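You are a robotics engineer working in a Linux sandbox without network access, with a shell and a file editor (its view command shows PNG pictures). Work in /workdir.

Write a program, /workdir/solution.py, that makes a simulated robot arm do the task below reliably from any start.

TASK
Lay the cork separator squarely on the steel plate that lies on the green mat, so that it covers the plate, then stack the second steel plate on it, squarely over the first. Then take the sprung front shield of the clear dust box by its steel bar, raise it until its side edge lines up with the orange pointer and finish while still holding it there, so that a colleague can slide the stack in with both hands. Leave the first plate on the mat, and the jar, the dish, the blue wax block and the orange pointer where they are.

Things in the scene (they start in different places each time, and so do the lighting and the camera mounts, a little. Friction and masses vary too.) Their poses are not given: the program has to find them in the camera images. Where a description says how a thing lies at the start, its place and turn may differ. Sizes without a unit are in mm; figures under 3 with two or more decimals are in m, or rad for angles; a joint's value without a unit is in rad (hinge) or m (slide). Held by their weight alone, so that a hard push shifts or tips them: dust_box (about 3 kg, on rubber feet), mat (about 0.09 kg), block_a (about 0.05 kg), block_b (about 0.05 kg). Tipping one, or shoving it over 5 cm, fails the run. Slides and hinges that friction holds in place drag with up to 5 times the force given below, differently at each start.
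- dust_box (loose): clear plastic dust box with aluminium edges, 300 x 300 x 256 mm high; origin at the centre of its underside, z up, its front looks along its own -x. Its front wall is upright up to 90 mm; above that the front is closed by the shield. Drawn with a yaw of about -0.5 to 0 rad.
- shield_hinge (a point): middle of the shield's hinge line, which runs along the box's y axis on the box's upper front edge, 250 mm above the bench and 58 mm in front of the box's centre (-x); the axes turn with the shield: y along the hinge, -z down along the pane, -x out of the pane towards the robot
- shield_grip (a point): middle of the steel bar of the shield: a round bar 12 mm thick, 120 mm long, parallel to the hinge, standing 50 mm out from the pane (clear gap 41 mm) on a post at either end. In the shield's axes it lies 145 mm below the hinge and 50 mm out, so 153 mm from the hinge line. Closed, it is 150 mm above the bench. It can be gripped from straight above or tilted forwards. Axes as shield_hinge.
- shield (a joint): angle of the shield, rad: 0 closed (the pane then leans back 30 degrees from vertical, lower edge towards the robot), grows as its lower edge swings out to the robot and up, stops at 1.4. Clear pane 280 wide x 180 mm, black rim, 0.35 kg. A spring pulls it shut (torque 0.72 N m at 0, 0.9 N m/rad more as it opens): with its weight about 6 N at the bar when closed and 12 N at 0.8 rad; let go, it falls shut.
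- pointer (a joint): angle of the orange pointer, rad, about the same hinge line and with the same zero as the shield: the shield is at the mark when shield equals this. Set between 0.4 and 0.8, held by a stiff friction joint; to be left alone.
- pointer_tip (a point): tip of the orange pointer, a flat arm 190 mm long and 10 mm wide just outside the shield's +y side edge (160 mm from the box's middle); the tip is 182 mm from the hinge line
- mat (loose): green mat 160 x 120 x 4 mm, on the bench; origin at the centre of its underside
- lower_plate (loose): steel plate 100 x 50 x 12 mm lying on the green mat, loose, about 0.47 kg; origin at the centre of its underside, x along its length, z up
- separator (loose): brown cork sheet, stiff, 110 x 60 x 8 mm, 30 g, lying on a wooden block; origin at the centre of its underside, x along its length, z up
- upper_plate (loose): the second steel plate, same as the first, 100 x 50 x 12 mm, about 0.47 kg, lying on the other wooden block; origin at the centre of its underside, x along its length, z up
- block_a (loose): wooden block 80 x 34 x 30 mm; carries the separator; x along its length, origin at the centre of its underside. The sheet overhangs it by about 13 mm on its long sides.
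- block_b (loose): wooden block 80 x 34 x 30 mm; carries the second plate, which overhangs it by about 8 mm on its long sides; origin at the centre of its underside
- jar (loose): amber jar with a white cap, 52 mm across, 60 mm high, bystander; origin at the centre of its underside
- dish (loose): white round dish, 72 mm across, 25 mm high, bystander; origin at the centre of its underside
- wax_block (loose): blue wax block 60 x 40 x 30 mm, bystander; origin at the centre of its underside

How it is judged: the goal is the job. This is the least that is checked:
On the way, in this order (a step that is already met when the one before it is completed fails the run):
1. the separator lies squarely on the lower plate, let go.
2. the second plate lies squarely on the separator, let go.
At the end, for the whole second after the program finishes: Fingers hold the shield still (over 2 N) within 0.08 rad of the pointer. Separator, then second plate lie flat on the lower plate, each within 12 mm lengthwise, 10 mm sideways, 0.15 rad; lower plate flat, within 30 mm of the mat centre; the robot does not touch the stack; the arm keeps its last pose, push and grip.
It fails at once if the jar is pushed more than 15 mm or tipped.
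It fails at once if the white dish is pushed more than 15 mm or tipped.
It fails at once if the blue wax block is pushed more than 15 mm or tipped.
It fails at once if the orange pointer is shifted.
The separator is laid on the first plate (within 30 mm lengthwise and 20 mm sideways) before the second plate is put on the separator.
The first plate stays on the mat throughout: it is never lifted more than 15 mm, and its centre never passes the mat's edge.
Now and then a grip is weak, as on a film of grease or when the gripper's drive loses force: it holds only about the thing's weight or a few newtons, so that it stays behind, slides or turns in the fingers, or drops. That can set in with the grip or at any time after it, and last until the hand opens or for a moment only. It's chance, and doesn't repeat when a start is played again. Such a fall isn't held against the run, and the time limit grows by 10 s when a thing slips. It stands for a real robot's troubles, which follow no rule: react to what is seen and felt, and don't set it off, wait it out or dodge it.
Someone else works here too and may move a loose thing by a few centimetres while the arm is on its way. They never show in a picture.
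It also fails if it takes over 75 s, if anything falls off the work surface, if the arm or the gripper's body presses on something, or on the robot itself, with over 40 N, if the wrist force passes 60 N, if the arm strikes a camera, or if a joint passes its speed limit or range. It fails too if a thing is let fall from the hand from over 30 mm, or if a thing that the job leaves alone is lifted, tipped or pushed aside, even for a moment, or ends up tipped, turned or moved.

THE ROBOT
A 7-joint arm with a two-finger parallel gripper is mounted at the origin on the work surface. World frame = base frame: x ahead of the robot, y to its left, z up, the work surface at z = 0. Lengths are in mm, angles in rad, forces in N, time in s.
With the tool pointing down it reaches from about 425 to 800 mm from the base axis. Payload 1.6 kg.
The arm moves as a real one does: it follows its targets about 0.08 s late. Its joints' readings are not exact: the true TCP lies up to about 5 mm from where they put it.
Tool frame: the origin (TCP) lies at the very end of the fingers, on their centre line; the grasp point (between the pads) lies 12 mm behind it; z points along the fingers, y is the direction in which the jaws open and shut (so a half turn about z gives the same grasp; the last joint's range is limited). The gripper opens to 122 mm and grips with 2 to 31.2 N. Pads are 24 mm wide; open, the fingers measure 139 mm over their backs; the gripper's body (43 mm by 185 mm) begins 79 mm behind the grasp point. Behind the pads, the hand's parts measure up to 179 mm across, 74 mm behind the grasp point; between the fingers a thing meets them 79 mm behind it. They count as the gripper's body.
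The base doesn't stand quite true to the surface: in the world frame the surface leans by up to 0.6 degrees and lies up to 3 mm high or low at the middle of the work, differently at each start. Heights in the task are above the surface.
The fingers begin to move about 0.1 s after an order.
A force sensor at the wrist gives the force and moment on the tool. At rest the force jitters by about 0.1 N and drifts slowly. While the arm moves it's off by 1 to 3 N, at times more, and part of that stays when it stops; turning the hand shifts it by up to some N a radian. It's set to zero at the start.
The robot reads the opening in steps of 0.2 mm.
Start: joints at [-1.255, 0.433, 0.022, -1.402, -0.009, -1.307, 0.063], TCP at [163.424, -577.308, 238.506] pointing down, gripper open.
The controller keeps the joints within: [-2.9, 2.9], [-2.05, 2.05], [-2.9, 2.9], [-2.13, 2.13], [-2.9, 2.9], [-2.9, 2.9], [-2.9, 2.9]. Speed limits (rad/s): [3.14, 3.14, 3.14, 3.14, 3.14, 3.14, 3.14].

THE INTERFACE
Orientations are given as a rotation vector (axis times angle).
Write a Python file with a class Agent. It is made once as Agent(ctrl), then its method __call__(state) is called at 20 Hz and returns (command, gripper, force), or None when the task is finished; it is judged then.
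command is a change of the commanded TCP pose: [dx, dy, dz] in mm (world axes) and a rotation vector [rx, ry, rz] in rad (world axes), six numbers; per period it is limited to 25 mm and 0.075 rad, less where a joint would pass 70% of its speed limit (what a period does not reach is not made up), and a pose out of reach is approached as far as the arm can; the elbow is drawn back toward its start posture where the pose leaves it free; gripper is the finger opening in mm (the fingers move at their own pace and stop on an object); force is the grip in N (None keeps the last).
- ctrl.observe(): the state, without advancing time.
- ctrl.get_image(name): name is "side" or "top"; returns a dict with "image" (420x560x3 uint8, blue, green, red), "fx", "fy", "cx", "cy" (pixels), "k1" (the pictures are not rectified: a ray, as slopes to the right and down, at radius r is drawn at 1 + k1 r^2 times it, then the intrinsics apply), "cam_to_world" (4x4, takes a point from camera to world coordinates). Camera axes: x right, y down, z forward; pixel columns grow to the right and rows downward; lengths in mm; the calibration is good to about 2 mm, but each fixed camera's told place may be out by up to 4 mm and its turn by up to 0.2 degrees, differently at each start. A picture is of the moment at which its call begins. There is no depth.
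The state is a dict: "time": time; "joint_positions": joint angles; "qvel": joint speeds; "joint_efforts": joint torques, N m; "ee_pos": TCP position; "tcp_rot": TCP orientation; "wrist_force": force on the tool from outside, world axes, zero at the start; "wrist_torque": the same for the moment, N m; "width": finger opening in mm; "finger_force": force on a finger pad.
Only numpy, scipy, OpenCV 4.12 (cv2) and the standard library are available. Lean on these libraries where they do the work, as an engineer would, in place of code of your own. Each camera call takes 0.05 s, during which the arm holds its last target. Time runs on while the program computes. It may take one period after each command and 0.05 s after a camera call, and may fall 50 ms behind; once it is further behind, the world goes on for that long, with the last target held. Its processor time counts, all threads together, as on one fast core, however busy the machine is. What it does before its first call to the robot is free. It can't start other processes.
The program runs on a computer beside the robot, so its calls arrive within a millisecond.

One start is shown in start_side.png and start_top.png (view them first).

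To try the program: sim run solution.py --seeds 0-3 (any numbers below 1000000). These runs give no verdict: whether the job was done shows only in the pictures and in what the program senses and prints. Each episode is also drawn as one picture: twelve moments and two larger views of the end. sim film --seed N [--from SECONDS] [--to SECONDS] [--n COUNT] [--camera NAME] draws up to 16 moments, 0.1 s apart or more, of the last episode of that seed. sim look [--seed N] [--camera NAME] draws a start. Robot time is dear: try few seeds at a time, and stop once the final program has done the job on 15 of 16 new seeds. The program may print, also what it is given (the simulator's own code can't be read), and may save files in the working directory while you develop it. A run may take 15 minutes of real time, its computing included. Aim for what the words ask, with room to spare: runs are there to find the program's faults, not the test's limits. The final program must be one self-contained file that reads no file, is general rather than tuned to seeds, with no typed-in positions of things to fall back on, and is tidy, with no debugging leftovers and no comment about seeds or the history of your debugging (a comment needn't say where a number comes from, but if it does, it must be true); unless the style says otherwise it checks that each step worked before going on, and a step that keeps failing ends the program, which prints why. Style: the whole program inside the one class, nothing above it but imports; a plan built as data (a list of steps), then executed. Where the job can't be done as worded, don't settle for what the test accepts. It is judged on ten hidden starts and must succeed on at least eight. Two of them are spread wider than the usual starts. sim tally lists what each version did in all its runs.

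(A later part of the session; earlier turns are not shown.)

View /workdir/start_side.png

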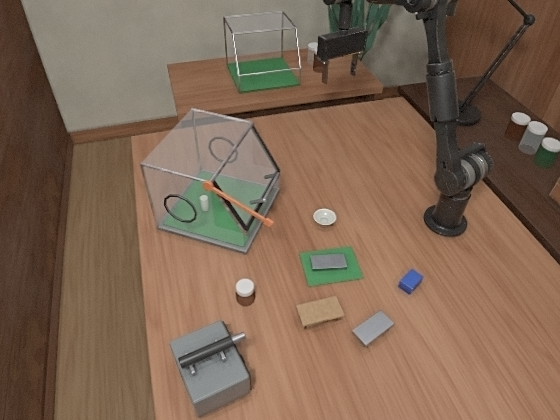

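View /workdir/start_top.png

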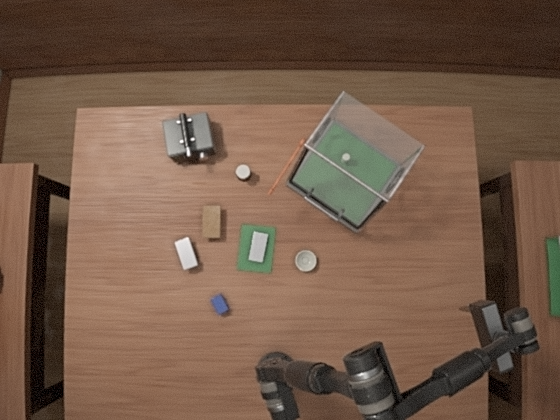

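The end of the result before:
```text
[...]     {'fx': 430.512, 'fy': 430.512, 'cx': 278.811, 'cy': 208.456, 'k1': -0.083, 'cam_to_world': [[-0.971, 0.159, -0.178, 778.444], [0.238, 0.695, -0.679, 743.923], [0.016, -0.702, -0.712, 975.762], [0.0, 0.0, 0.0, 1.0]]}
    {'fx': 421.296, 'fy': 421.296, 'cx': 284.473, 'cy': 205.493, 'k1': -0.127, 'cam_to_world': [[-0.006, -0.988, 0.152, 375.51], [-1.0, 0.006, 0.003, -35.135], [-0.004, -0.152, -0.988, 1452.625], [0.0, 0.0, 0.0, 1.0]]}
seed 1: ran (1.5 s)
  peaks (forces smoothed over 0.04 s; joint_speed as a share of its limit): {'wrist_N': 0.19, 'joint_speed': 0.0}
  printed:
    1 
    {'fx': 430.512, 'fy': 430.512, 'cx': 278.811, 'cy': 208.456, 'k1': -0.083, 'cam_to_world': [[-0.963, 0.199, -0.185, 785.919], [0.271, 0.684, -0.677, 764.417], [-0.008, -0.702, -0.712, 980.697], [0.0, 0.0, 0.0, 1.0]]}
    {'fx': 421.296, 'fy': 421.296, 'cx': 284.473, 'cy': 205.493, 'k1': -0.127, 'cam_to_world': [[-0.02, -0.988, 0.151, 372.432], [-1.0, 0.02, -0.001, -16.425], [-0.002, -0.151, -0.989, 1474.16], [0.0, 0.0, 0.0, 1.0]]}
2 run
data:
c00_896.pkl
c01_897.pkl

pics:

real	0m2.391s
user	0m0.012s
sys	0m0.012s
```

```bash
cd /workdir; sim run cap.py --seeds 2-23 | grep -c ran; ls data pics; cat > mont.py <<'E'
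import cv2,pickle,glob,numpy as np
fs=sorted(glob.glob('data/c*.pkl'))
D=[pickle.load(open(f,'rb')) for f in fs]
for n,(x0,y0,x1,y1) in dict(side=(90,70,490,400),top=(110,60,480,350)).items():
  for k in (0,1):
    ims=[d[n][0]['image'][y0:y1,x0:x1] for d in D[12*k:12*k+12]]
    cv2.imwrite(f'/tmp/m{n}{k}.png',np.vstack([np.hstack(ims[i*4:i*4+4]) for i in range(3)]))
E
python3 mont.py
```

View /tmp/mside0.png

View /tmp/mtop0.png

View /tmp/mside1.png

View /tmp/mtop1.png

```text
22
data:
c00_896.pkl
c01_897.pkl
c02_1274.pkl
c03_1272.pkl
c04_1276.pkl
c05_1271.pkl
c06_1975.pkl
c07_1978.pkl
c08_1984.pkl
c09_1979.pkl
c10_2747.pkl
c11_2741.pkl
c12_2744.pkl
c13_2750.pkl
c14_3569.pkl
c15_3572.pkl
c16_3575.pkl
c17_3578.pkl
c18_4276.pkl
c19_4273.pkl
c20_4279.pkl
c21_4282.pkl
c22_4980.pkl
c23_4977.pkl

pics:
```

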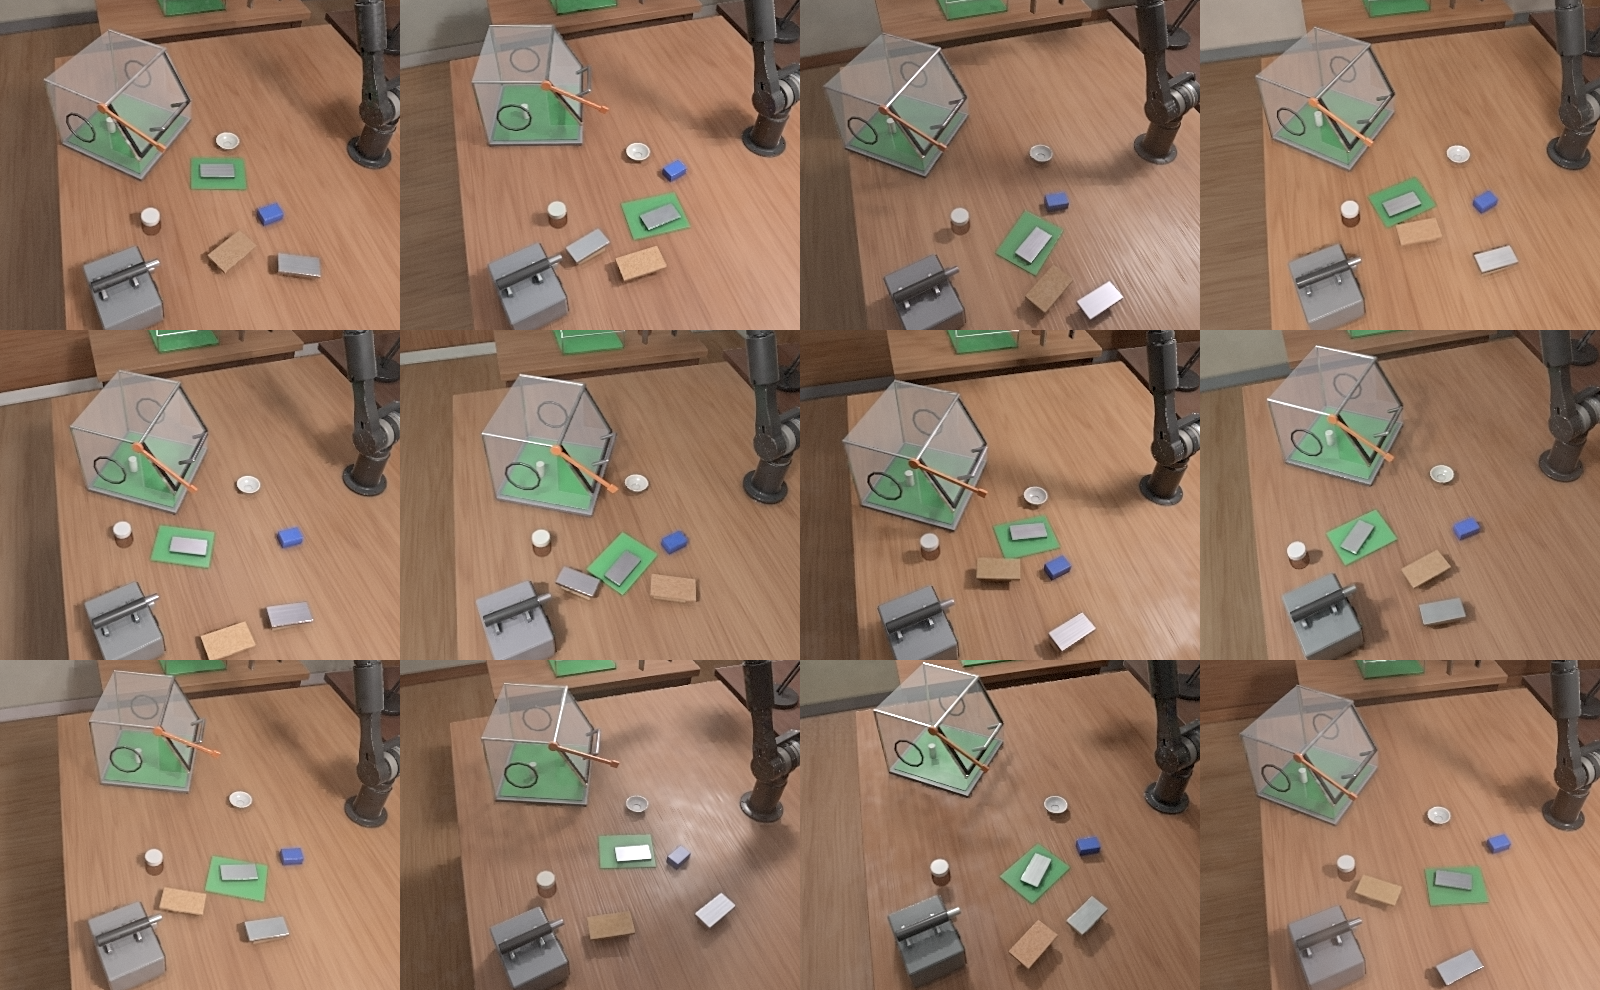

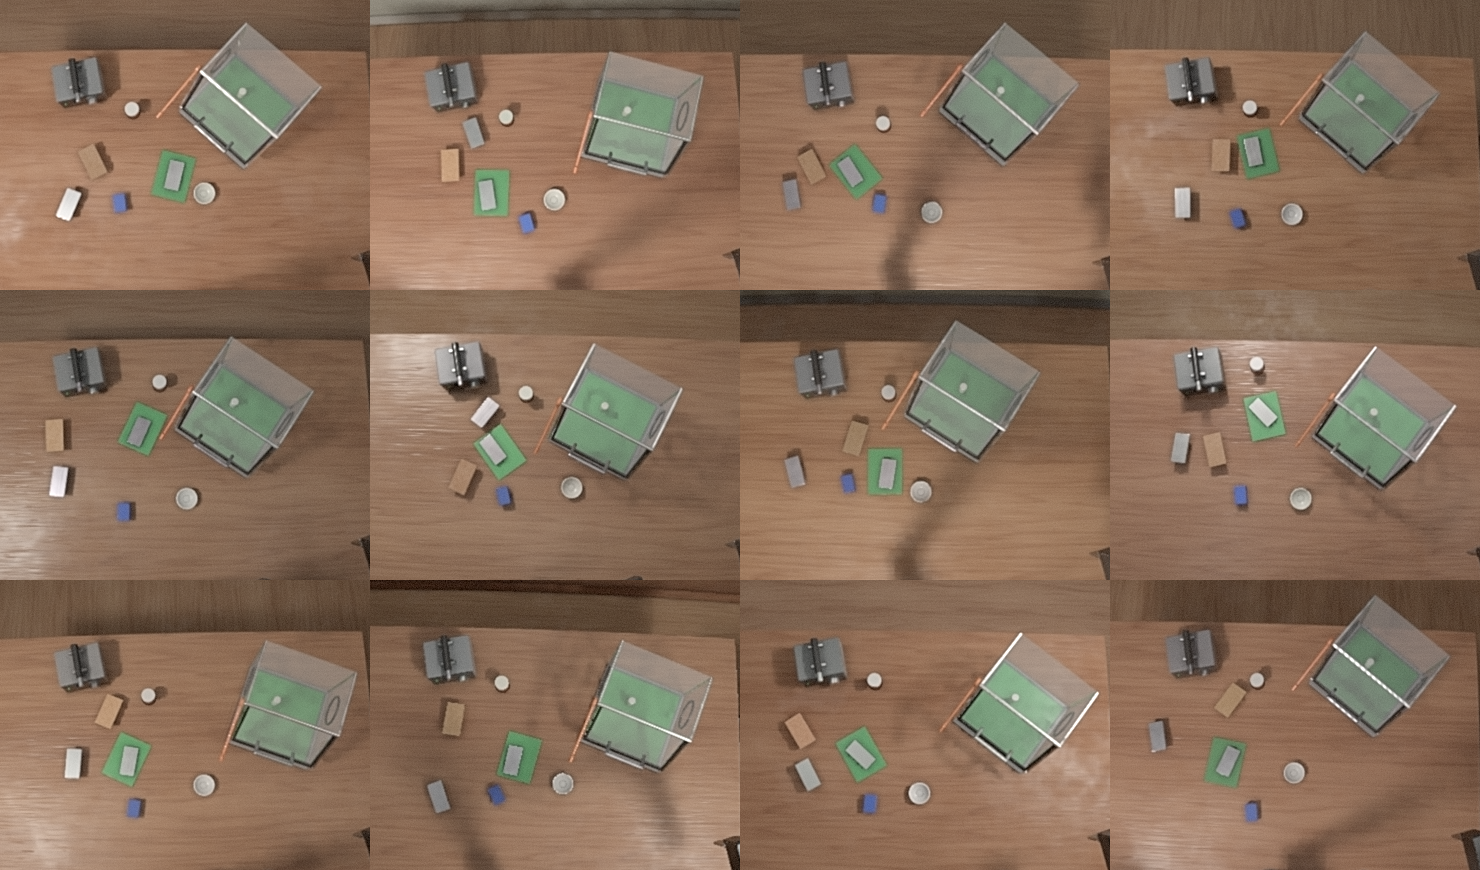

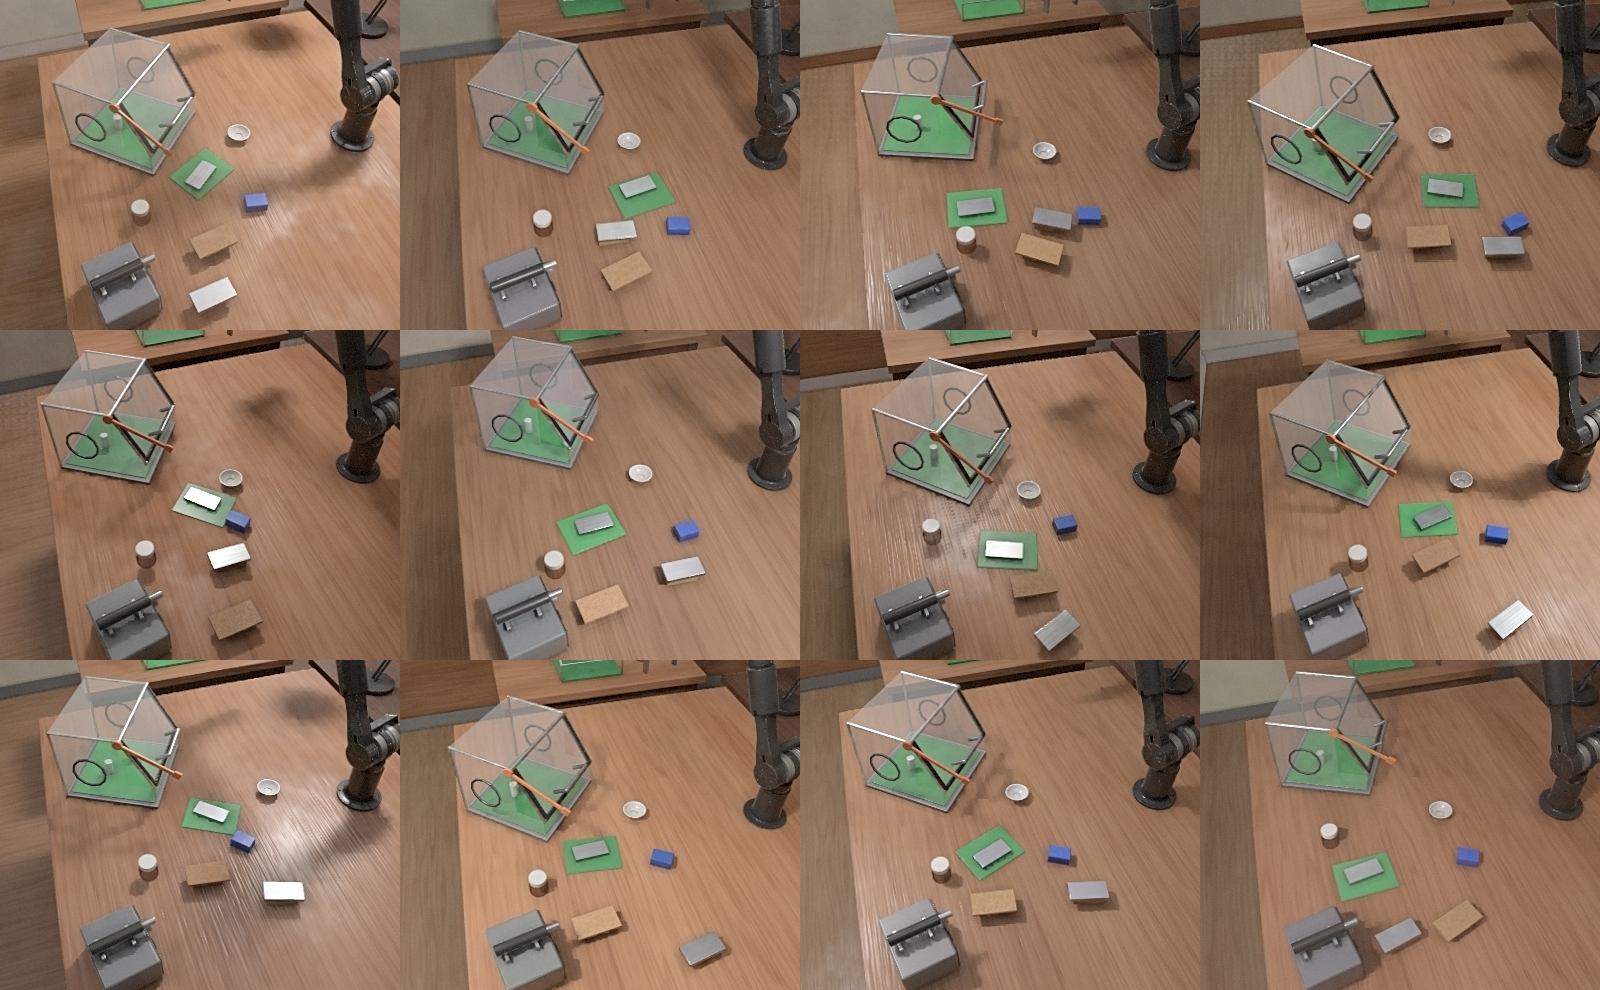

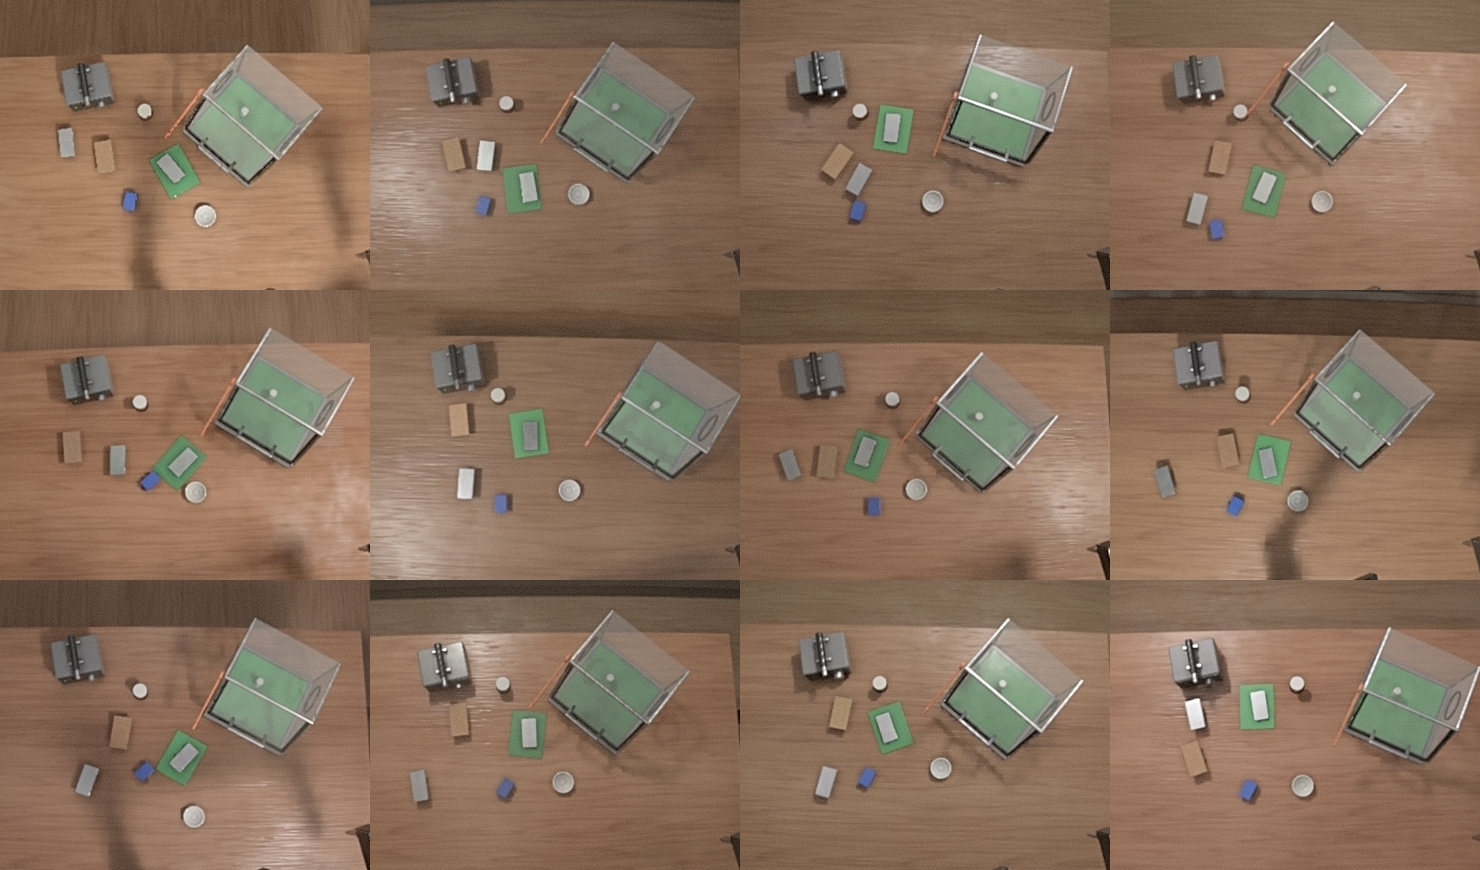

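```bash
cd /workdir; cat > util.py <<'E'
import cv2,pickle,glob,numpy as np
def load(p='data/c*.pkl'): return [pickle.load(open(f,'rb')) for f in sorted(glob.glob(p))]
def proj(c,P):
    T=np.asarray(c['cam_to_world']); q=(np.asarray(P,float)-T[:3,3])@T[:3,:3]; s=q[...,:2]/q[...,2:]
    s=s*(1+c['k1']*(s**2).sum(-1,keepdims=True)); return s*[c['fx'],c['fy']]+[c['cx'],c['cy']]
def ortho(c,z,x0=250,x1=900,y0=-100,y1=550,r=2,im=None):
    X,Y=np.meshgrid(np.arange(x1,x0,-r),np.arange(y1,y0,-r),indexing='ij')
    uv=proj(c,np.stack([X,Y,X*0+z],-1)).astype('f4')
    return cv2.remap(c['image'] if im is None else im,uv,None,cv2.INTER_LINEAR)
E
python3 -c "
from util import *
D=load()
rows=[]
for i in (2,9,16,20):
  row=[]
  for n in ('top','side'):
    o=ortho(D[i][n][0],38); l=np.log(cv2.GaussianBlur(o.astype('f4'),(0,0),1)+4)
    a=l[...,2]-l[...,0]; b=l[...,1]-(0.42*l[...,2]+0.58*l[...,0])
    row+=[o,cv2.cvtColor(np.clip(a*250+40,0,255).astype('u1'),8),cv2.cvtColor(np.clip(b*1000+128,0,255).astype('u1'),8)]
  rows.append(np.hstack(row))
cv2.imwrite('/tmp/o.png',np.vstack(rows))
print(np.std(D[0]['top'][0]['image'].astype(float)-D[0]['top'][1]['image']))
"
cat > cap2.py <<'E'
import numpy as np, pickle
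from scipy.spatial.transform import Rotation as R
class Agent:
    def __init__(s, ctrl): s.c=ctrl; s.log=[]; s.ims=[]; s.g=s.run(); s.cmd=None
    def go(s,p,r,g,v=15):
        p=np.array(p,float)
        for k in range(200):
            d=p-s.p; w=(r*s.r.inv()).as_rotvec()
            n=max(np.linalg.norm(d)/v,np.linalg.norm(w)/.05,1e-9)
            if n<1e-3: break
            f=min(1,1/n); s.p=s.p+d*f; s.r=R.from_rotvec(w*f)*s.r
            yield np.r_[d*f,w*f],g,10
        for k in range(12): yield np.zeros(6),g,10
        s.ims.append(dict(st=s.st,side=[s.c.get_image('side')],top=[s.c.get_image('top')]))
        print(np.round(s.st['ee_pos']-s.p,1),np.round(s.st['joint_positions'],2),np.round(s.st['wrist_force'],1),s.st['width'],s.st['time'])
    def run(s):
        s.p=np.array(s.st['ee_pos']); s.r=R.from_rotvec(s.st['tcp_rot'])
        dn=lambda y,t=0:R.from_euler('z',y)*R.from_euler('y',-t)*R.from_euler('x',np.pi)
        yield from s.go([380,-300,340],dn(-.7),20)
        yield from s.go([470,150,300],dn(0),80)
        yield from s.go([470,200,110],dn(0),60)
        yield from s.go([470,200,250],dn(1.2),0)
        yield from s.go([520,150,250],dn(1.57,0),60)
        yield from s.go([520,150,250],R.from_euler('y',-.5)*dn(1.57),60)
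        pickle.dump((s.log,s.ims),open('/workdir/mv.pkl','wb'))
    def __call__(s, st):
        s.st=st; o=next(s.g,None); s.log.append((st,s.p.copy(),o)); return o
E
sim run cap2.py --seeds 1
```

View /tmp/o.png

```text
4.8412352806811825
seed 1: ran (11.1 s)
  peaks (forces smoothed over 0.04 s; joint_speed as a share of its limit): {'wrist_N': 4.84, 'joint_speed': 0.43}
  printed:
    [0.5 0.1 4.1] [-0.74  0.14  0.17 -1.53 -0.03 -1.47  0.12] [1.6 2.6 0.4] 20.034 1.85
    [-2.  -0.5  3.6] [ 0.08  0.15  0.36 -1.63 -0.06 -1.38  0.44] [ 1.1  6.  -0.4] 79.97699999999999 4.1
    [-1.7 -2.8  3.1] [ 0.3   0.35  0.21 -1.87 -0.1  -0.93  0.56] [1.5 5.3 0. ] 59.943 5.5
    [-0.6 -2.8  2.9] [ 0.28  0.22  0.23 -1.67 -0.05 -1.25 -0.68] [-2.9  8.4  0.1] 0.477 7.4
    [-0.6 -4.1  3.7] [ 0.2   0.28  0.17 -1.58 -0.05 -1.28 -1.19] [-4.4  8.3  0.1] 59.943 8.5
    [-0.3 -2.5  3.4] [ 0.42  0.06  0.03 -1.98 -0.35 -0.66 -0.89] [-6.1  8.4 -1. ] 59.943 9.7
seed 1 drawn, picture: /workdir/pics/film_25_1.png
1 run
```

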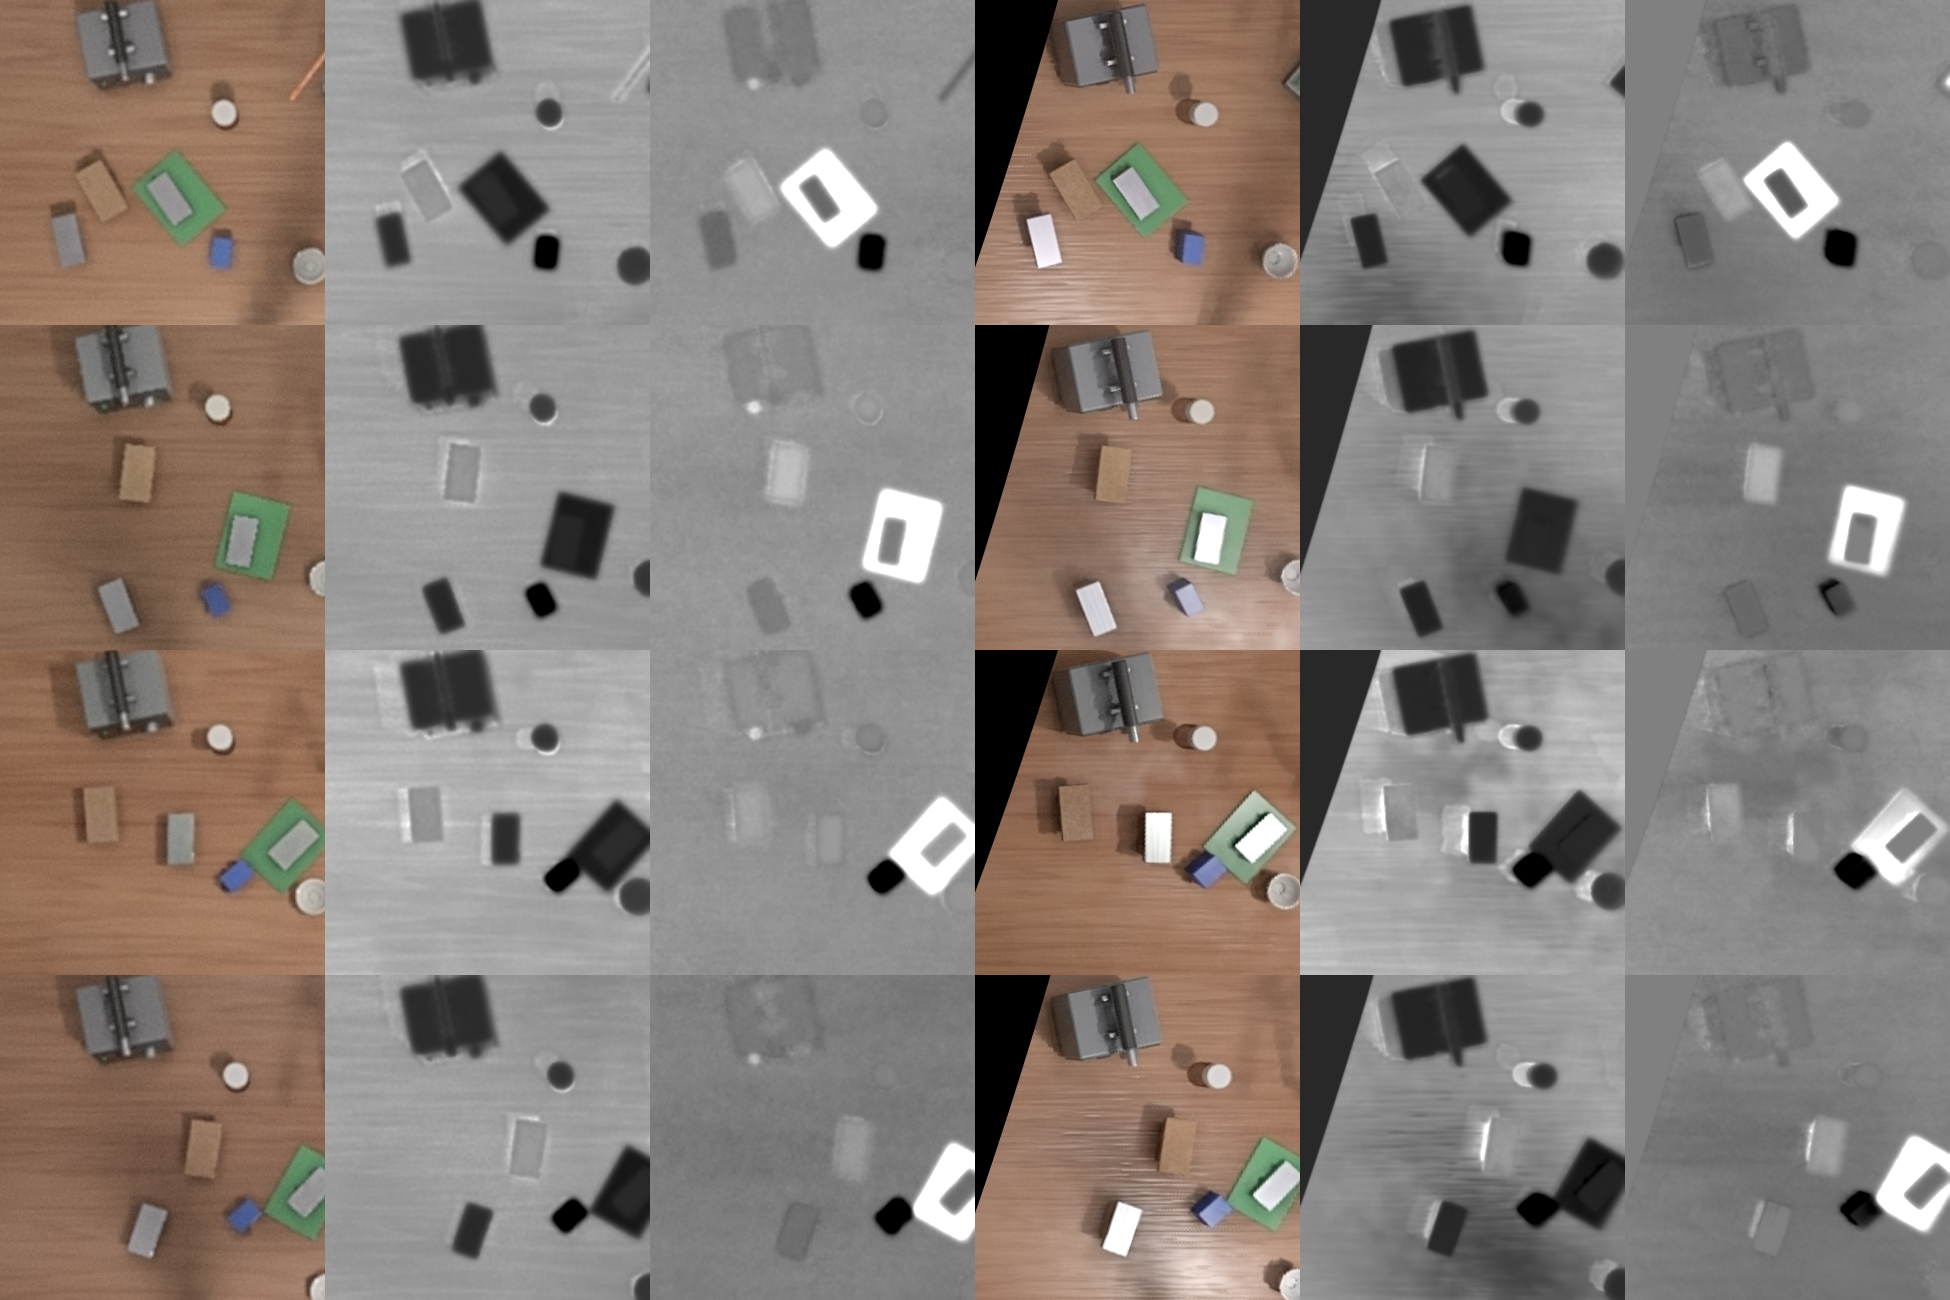

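```bash
cd /workdir; cat > kin.py <<'E'
from util import *
from scipy.spatial.transform import Rotation as R
from scipy.optimize import least_squares
import itertools
log,ims=pickle.load(open('mv.pkl','rb'))
Q=np.array([l[0]['joint_positions'] for l in log]);P=np.array([l[0]['ee_pos'] for l in log]);Rr=R.from_rotvec([l[0]['tcp_rot'] for l in log])
best=[]
for sg in itertools.product((1,-1),repeat=7):
    r=R.identity(len(Q)); rs=[]
    for i,a in enumerate('zyzyzyz'): r=r*R.from_euler(a,sg[i]*Q[:,i:i+1]); rs.append(r)
    e=r.inv()*Rr; m=e.mean(); best.append(((m.inv()*e).magnitude().max(),sg,m.as_rotvec(),rs))
best.sort(key=lambda b:b[0]); print([b[:3] for b in best[:3]])
rs=best[0][3]
A=np.concatenate([np.tile(np.array([[0],[0],[1.]]),(len(Q),1,1))]+[rs[i].as_matrix()[:,:,c] for i,c in((2,[0,2]),(3,[0,2]),(6,[2]))],2)
x,*_=np.linalg.lstsq(A.reshape(-1,A.shape[2]),P.ravel(),rcond=None);print(x,np.abs(A@x-P).max())
for l in log[::3]: print(round(l[0]['time'],2),np.round(l[0]['ee_pos']-l[1],1),np.round(l[0]['wrist_force'],1),round(l[0]['width'],1),l[0]['finger_force'])
cv2.imwrite('/tmp/o.png',np.vstack([np.hstack([ims[i][n][0]['image'] for i in (1,2,5)]) for n in('side','top')]))
cv2.imwrite('/tmp/o2.png',np.hstack([cv2.resize(ims[i]['side'][0]['image'][100:330,260:470],None,fx=4,fy=4,interpolation=2) for i in (2,4)]))
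E
python3 kin.py
```

View /tmp/o.png

View /tmp/o2.png

```text
[(np.float64(1.1480552168165945e-15), (1, 1, 1, -1, 1, -1, 1), array([ 3.53079674e-17, -3.48786850e-16,  3.14159265e+00])), (np.float64(0.4418118201025521), (1, 1, -1, -1, 1, -1, 1), array([-0.03727   ,  0.09619076,  2.70863461])), (np.float64(0.4690251813539755), (1, 1, -1, -1, -1, -1, 1), array([ 0.02680922, -0.03063915,  2.63307965]))]
[150.38445514 -14.19118513 626.17394874  14.92535358 410.22711012
 372.49161096] 44.41402883582029
0.0 [ -8.9 -11.3  -4.3] [0. 0. 0.] 122.0 0.0
0.15 [-34.1 -29.1  -9.3] [-2.5  1.2  0.6] 117.7 0.0
0.3 [-21.2 -28.8  -7.4] [-0.  -0.1  0.3] 91.1 0.0
0.45 [-18.7 -27.2  -6.7] [-0.1  0.4  0.3] 61.9 0.0
0.6 [-22.7 -28.9  -6.4] [ 0.8  1.2 -0. ] 32.4 0.0
0.75 [-23.4 -29.   -6.2] [ 1.2  1.7 -1.5] 20.5 0.0
0.9 [-22.4 -28.4  -6.1] [1.2 1.8 0.1] 20.0 0.0
1.05 [-23.3 -27.8  -7.1] [0.7 1.5 0.9] 20.0 0.0
1.2 [-19.8 -18.6  -6.5] [ 1.4  2.2 -0.5] 20.0 0.0
1.35 [1.5 5.5 2.1] [3.  4.3 0.5] 20.0 0.0
1.5 [-6.6 -4.   4.6] [ 1.3  1.8 -0.2] 20.0 0.0
1.65 [-4.2 -2.8  5.3] [1.4 2.9 0. ] 20.0 0.0
1.8 [-0.1 -0.2  4.3] [1.4 2.5 0.3] 20.0 0.0
2.05 [ -7.7 -45.4   6. ] [ 5.3 -2.1 -1.3] 20.0 0.0
2.2 [ -6.1 -42.7   6. ] [ 2.7  3.5 -0.7] 41.2 0.0
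2.35 [ -3.3 -39.7   6.5] [1.8 3.  0.5] 70.3 0.0
2.5 [ -6.9 -42.6   6.6] [1.9 3.8 0.1] 79.7 0.0
2.65 [ -6.6 -43.6   6.8] [2.1 3.8 0.7] 80.0 0.0
2.8 [ -5.9 -43.2   6.9] [1.6 3.6 1. ] 80.0 0.0
2.95 [ -5.8 -42.4   8.7] [0.8 3.9 0.3] 80.0 0.0
3.1 [ -7.4 -41.4   7.8] [1.8 4.5 0.1] 80.0 0.0
3.25 [ -8.5 -41.4   6.6] [ 2.2  5.7 -0.7] 80.0 0.0
3.4 [ -8.1 -41.7   6.5] [1.9 4.8 0.2] 80.0 0.0
3.55 [-0.4 -8.3  3.3] [ 3.3  6.7 -1.3] 80.0 0.0
3.7 [-0.8 -0.7  3.6] [ 1.4  5.8 -0.4] 80.0 0.0
3.85 [  0.4 -10.7   3.5] [ 2.4  4.2 -0.1] 80.0 0.0
4.0 [-1.2 -4.3  3.6] [ 1.3  5.9 -0.3] 80.0 0.0
4.25 [-1.1 -6.3 32.3] [-0.4  4.7  1.2] 80.0 0.0
4.4 [  5.4 -15.3  41.3] [2.  4.5 0.8] 67.9 0.0
4.55 [  3.9 -12.4  41.1] [2.7 5.9 0.7] 60.3 0.0
4.7 [ 3.  -9.6 41. ] [ 1.9  5.  -0.6] 59.9 0.0
4.85 [ 3.2 -6.2 27.8] [2.  5.8 0.3] 59.9 0.0
5.0 [1.6 2.6 5.3] [0.5 6.1 0.2] 59.9 0.0
5.15 [ 1.2 -1.9  5.3] [1.6 5.5 0.9] 59.9 0.0
5.3 [ 0.4 -4.2  4.5] [1.6 5.6 0.2] 59.9 0.0
5.45 [-1.  -3.4  3.5] [1.5 5.5 0. ] 59.9 0.0
5.7 [ -2.8  -2.1 -14. ] [ 1.3  5.5 -1.2] 59.9 0.0
5.85 [ -2.7  -3.  -16.9] [ 1.1  6.3 -0.2] 38.8 0.0
6.0 [ -2.5  -2.4 -17.1] [-0.1  6.2  0.3] 9.7 0.0
6.15 [ -2.4  -2.2 -17.1] [ 0.4  7.8 -0.1] 0.5 0.0
6.3 [ -2.2  -2.2 -17.1] [-0.   7.8 -0.5] 0.5 0.0
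6.45 [ -2.1  -2.1 -17.2] [-0.6  8.1 -0.5] 0.5 0.0
6.6 [ -1.9  -2.1 -17.2] [-1.7  8.6 -0.5] 0.5 0.0
6.75 [ -1.7  -2.  -17.2] [-2.1  8.6  0.2] 0.5 0.0
6.9 [-0.9 -1.8 -2.7] [-2.9  8.6  0.7] 0.5 0.0
7.05 [-1.3 -2.5 -1.3] [-2.6  8.4 -0.3] 0.5 0.0
7.2 [-0.8 -2.9  1.2] [-3.2  8.5 -0.1] 0.5 0.0
7.35 [-0.6 -2.8  2.6] [-3.3  8.3  0.1] 0.5 0.0
7.6 [-20.3  17.    5.3] [-5.5 10.1 -0.4] 0.5 0.0
7.75 [-18.3  16.9   7.8] [-4.2  7.4  1. ] 21.8 0.0
7.9 [-8.6  4.4  8.1] [-4.6  8.3  0.6] 50.7 0.0
8.05 [ -0.8 -11.    8.1] [-5.9  6.9  0.1] 59.6 0.0
8.2 [-2.8  0.9  5.8] [-4.9  9.5 -0.3] 59.9 0.0
8.35 [-1.9 -0.2  4.5] [-4.9  8.   0. ] 59.9 0.0
8.5 [-0.6 -4.1  3.7] [-4.4  8.3  0.1] 59.9 0.0
8.75 [ 4.1 -5.1  0.4] [-4.   8.3 -0.9] 59.9 0.0
8.9 [ 3.1 -2.3  2. ] [-5.7  7.7 -0.9] 59.9 0.0
9.05 [1.6 2.3 2.8] [-5.7  8.9 -1. ] 59.9 0.0
9.2 [-1.   1.4  2.5] [-7.4  8.4 -1.4] 59.9 0.0
9.35 [0.6 0.5 3. ] [-6.3  8.2 -1.2] 59.9 0.0
9.5 [ 0.1 -1.3  3. ] [-6.1  8.3 -1.4] 59.9 0.0
9.65 [-0.2 -2.3  3.4] [-6.1  8.2 -1.1] 59.9 0.0
```

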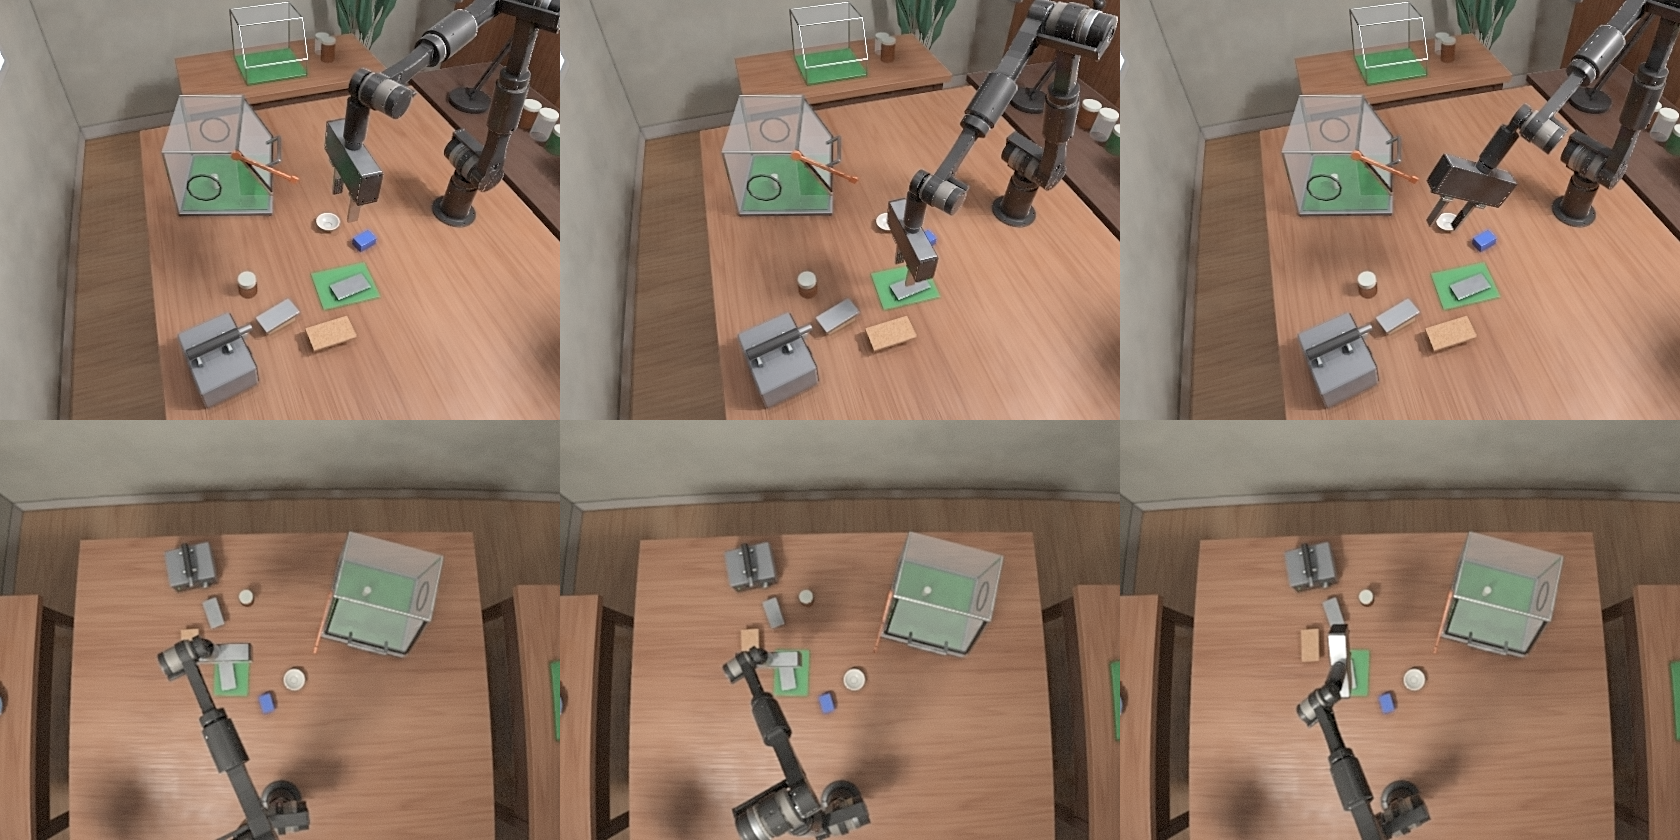

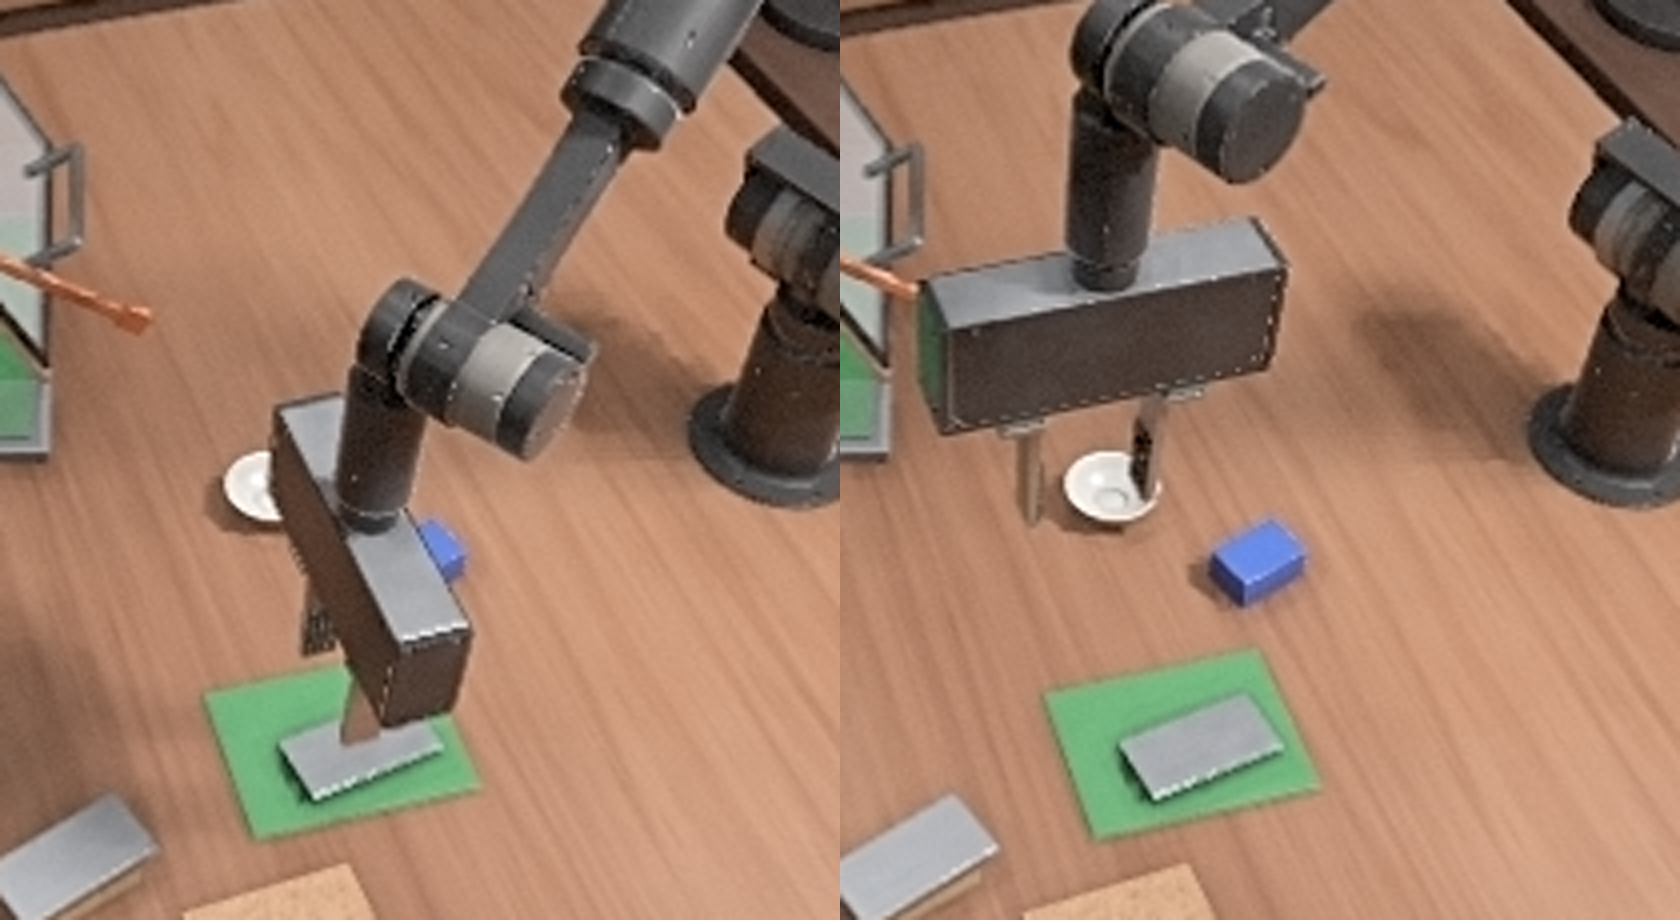

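```bash
cd /workdir; cat >> kin.py <<'E'
print('---')
A=np.concatenate([np.tile(np.array([[0],[0],[1.]]),(len(Q),1,1))]+[rs[i].as_matrix()[:,:,c] for i,c in((0,[0,1]),(2,[0,1,2]),(4,[0,1,2]),(6,[0,1,2]),(1,[0]),(3,[0,1]),(5,[0,1]))],2)
x,*_=np.linalg.lstsq(A.reshape(-1,A.shape[2]),P.ravel(),rcond=1e-9);print(x.round(2),np.abs(A@x-P).max())
D=load()
cv2.imwrite('/tmp/o.png',np.vstack([np.hstack([cv2.resize(D[i][n][0]['image'][s],None,fx=3,fy=3,interpolation=2) for i,s in L]) for n,L in (('side',[(i,np.s_[80:260,110:320]) for i in (1,10,11)]),('top',[(i,np.s_[65:245,260:470]) for i in (1,10,11)]))]))
E
python3 kin.py | sed -n '/---/,$p'
```

View /tmp/o.png

```text
---
[203.98  -0.    64.71   0.   -31.49 491.89  -0.   -17.35 405.21  -0.
   0.   305.69  -0.     0.   -31.49   0.   -17.35] 1.3642420526593924e-12
```

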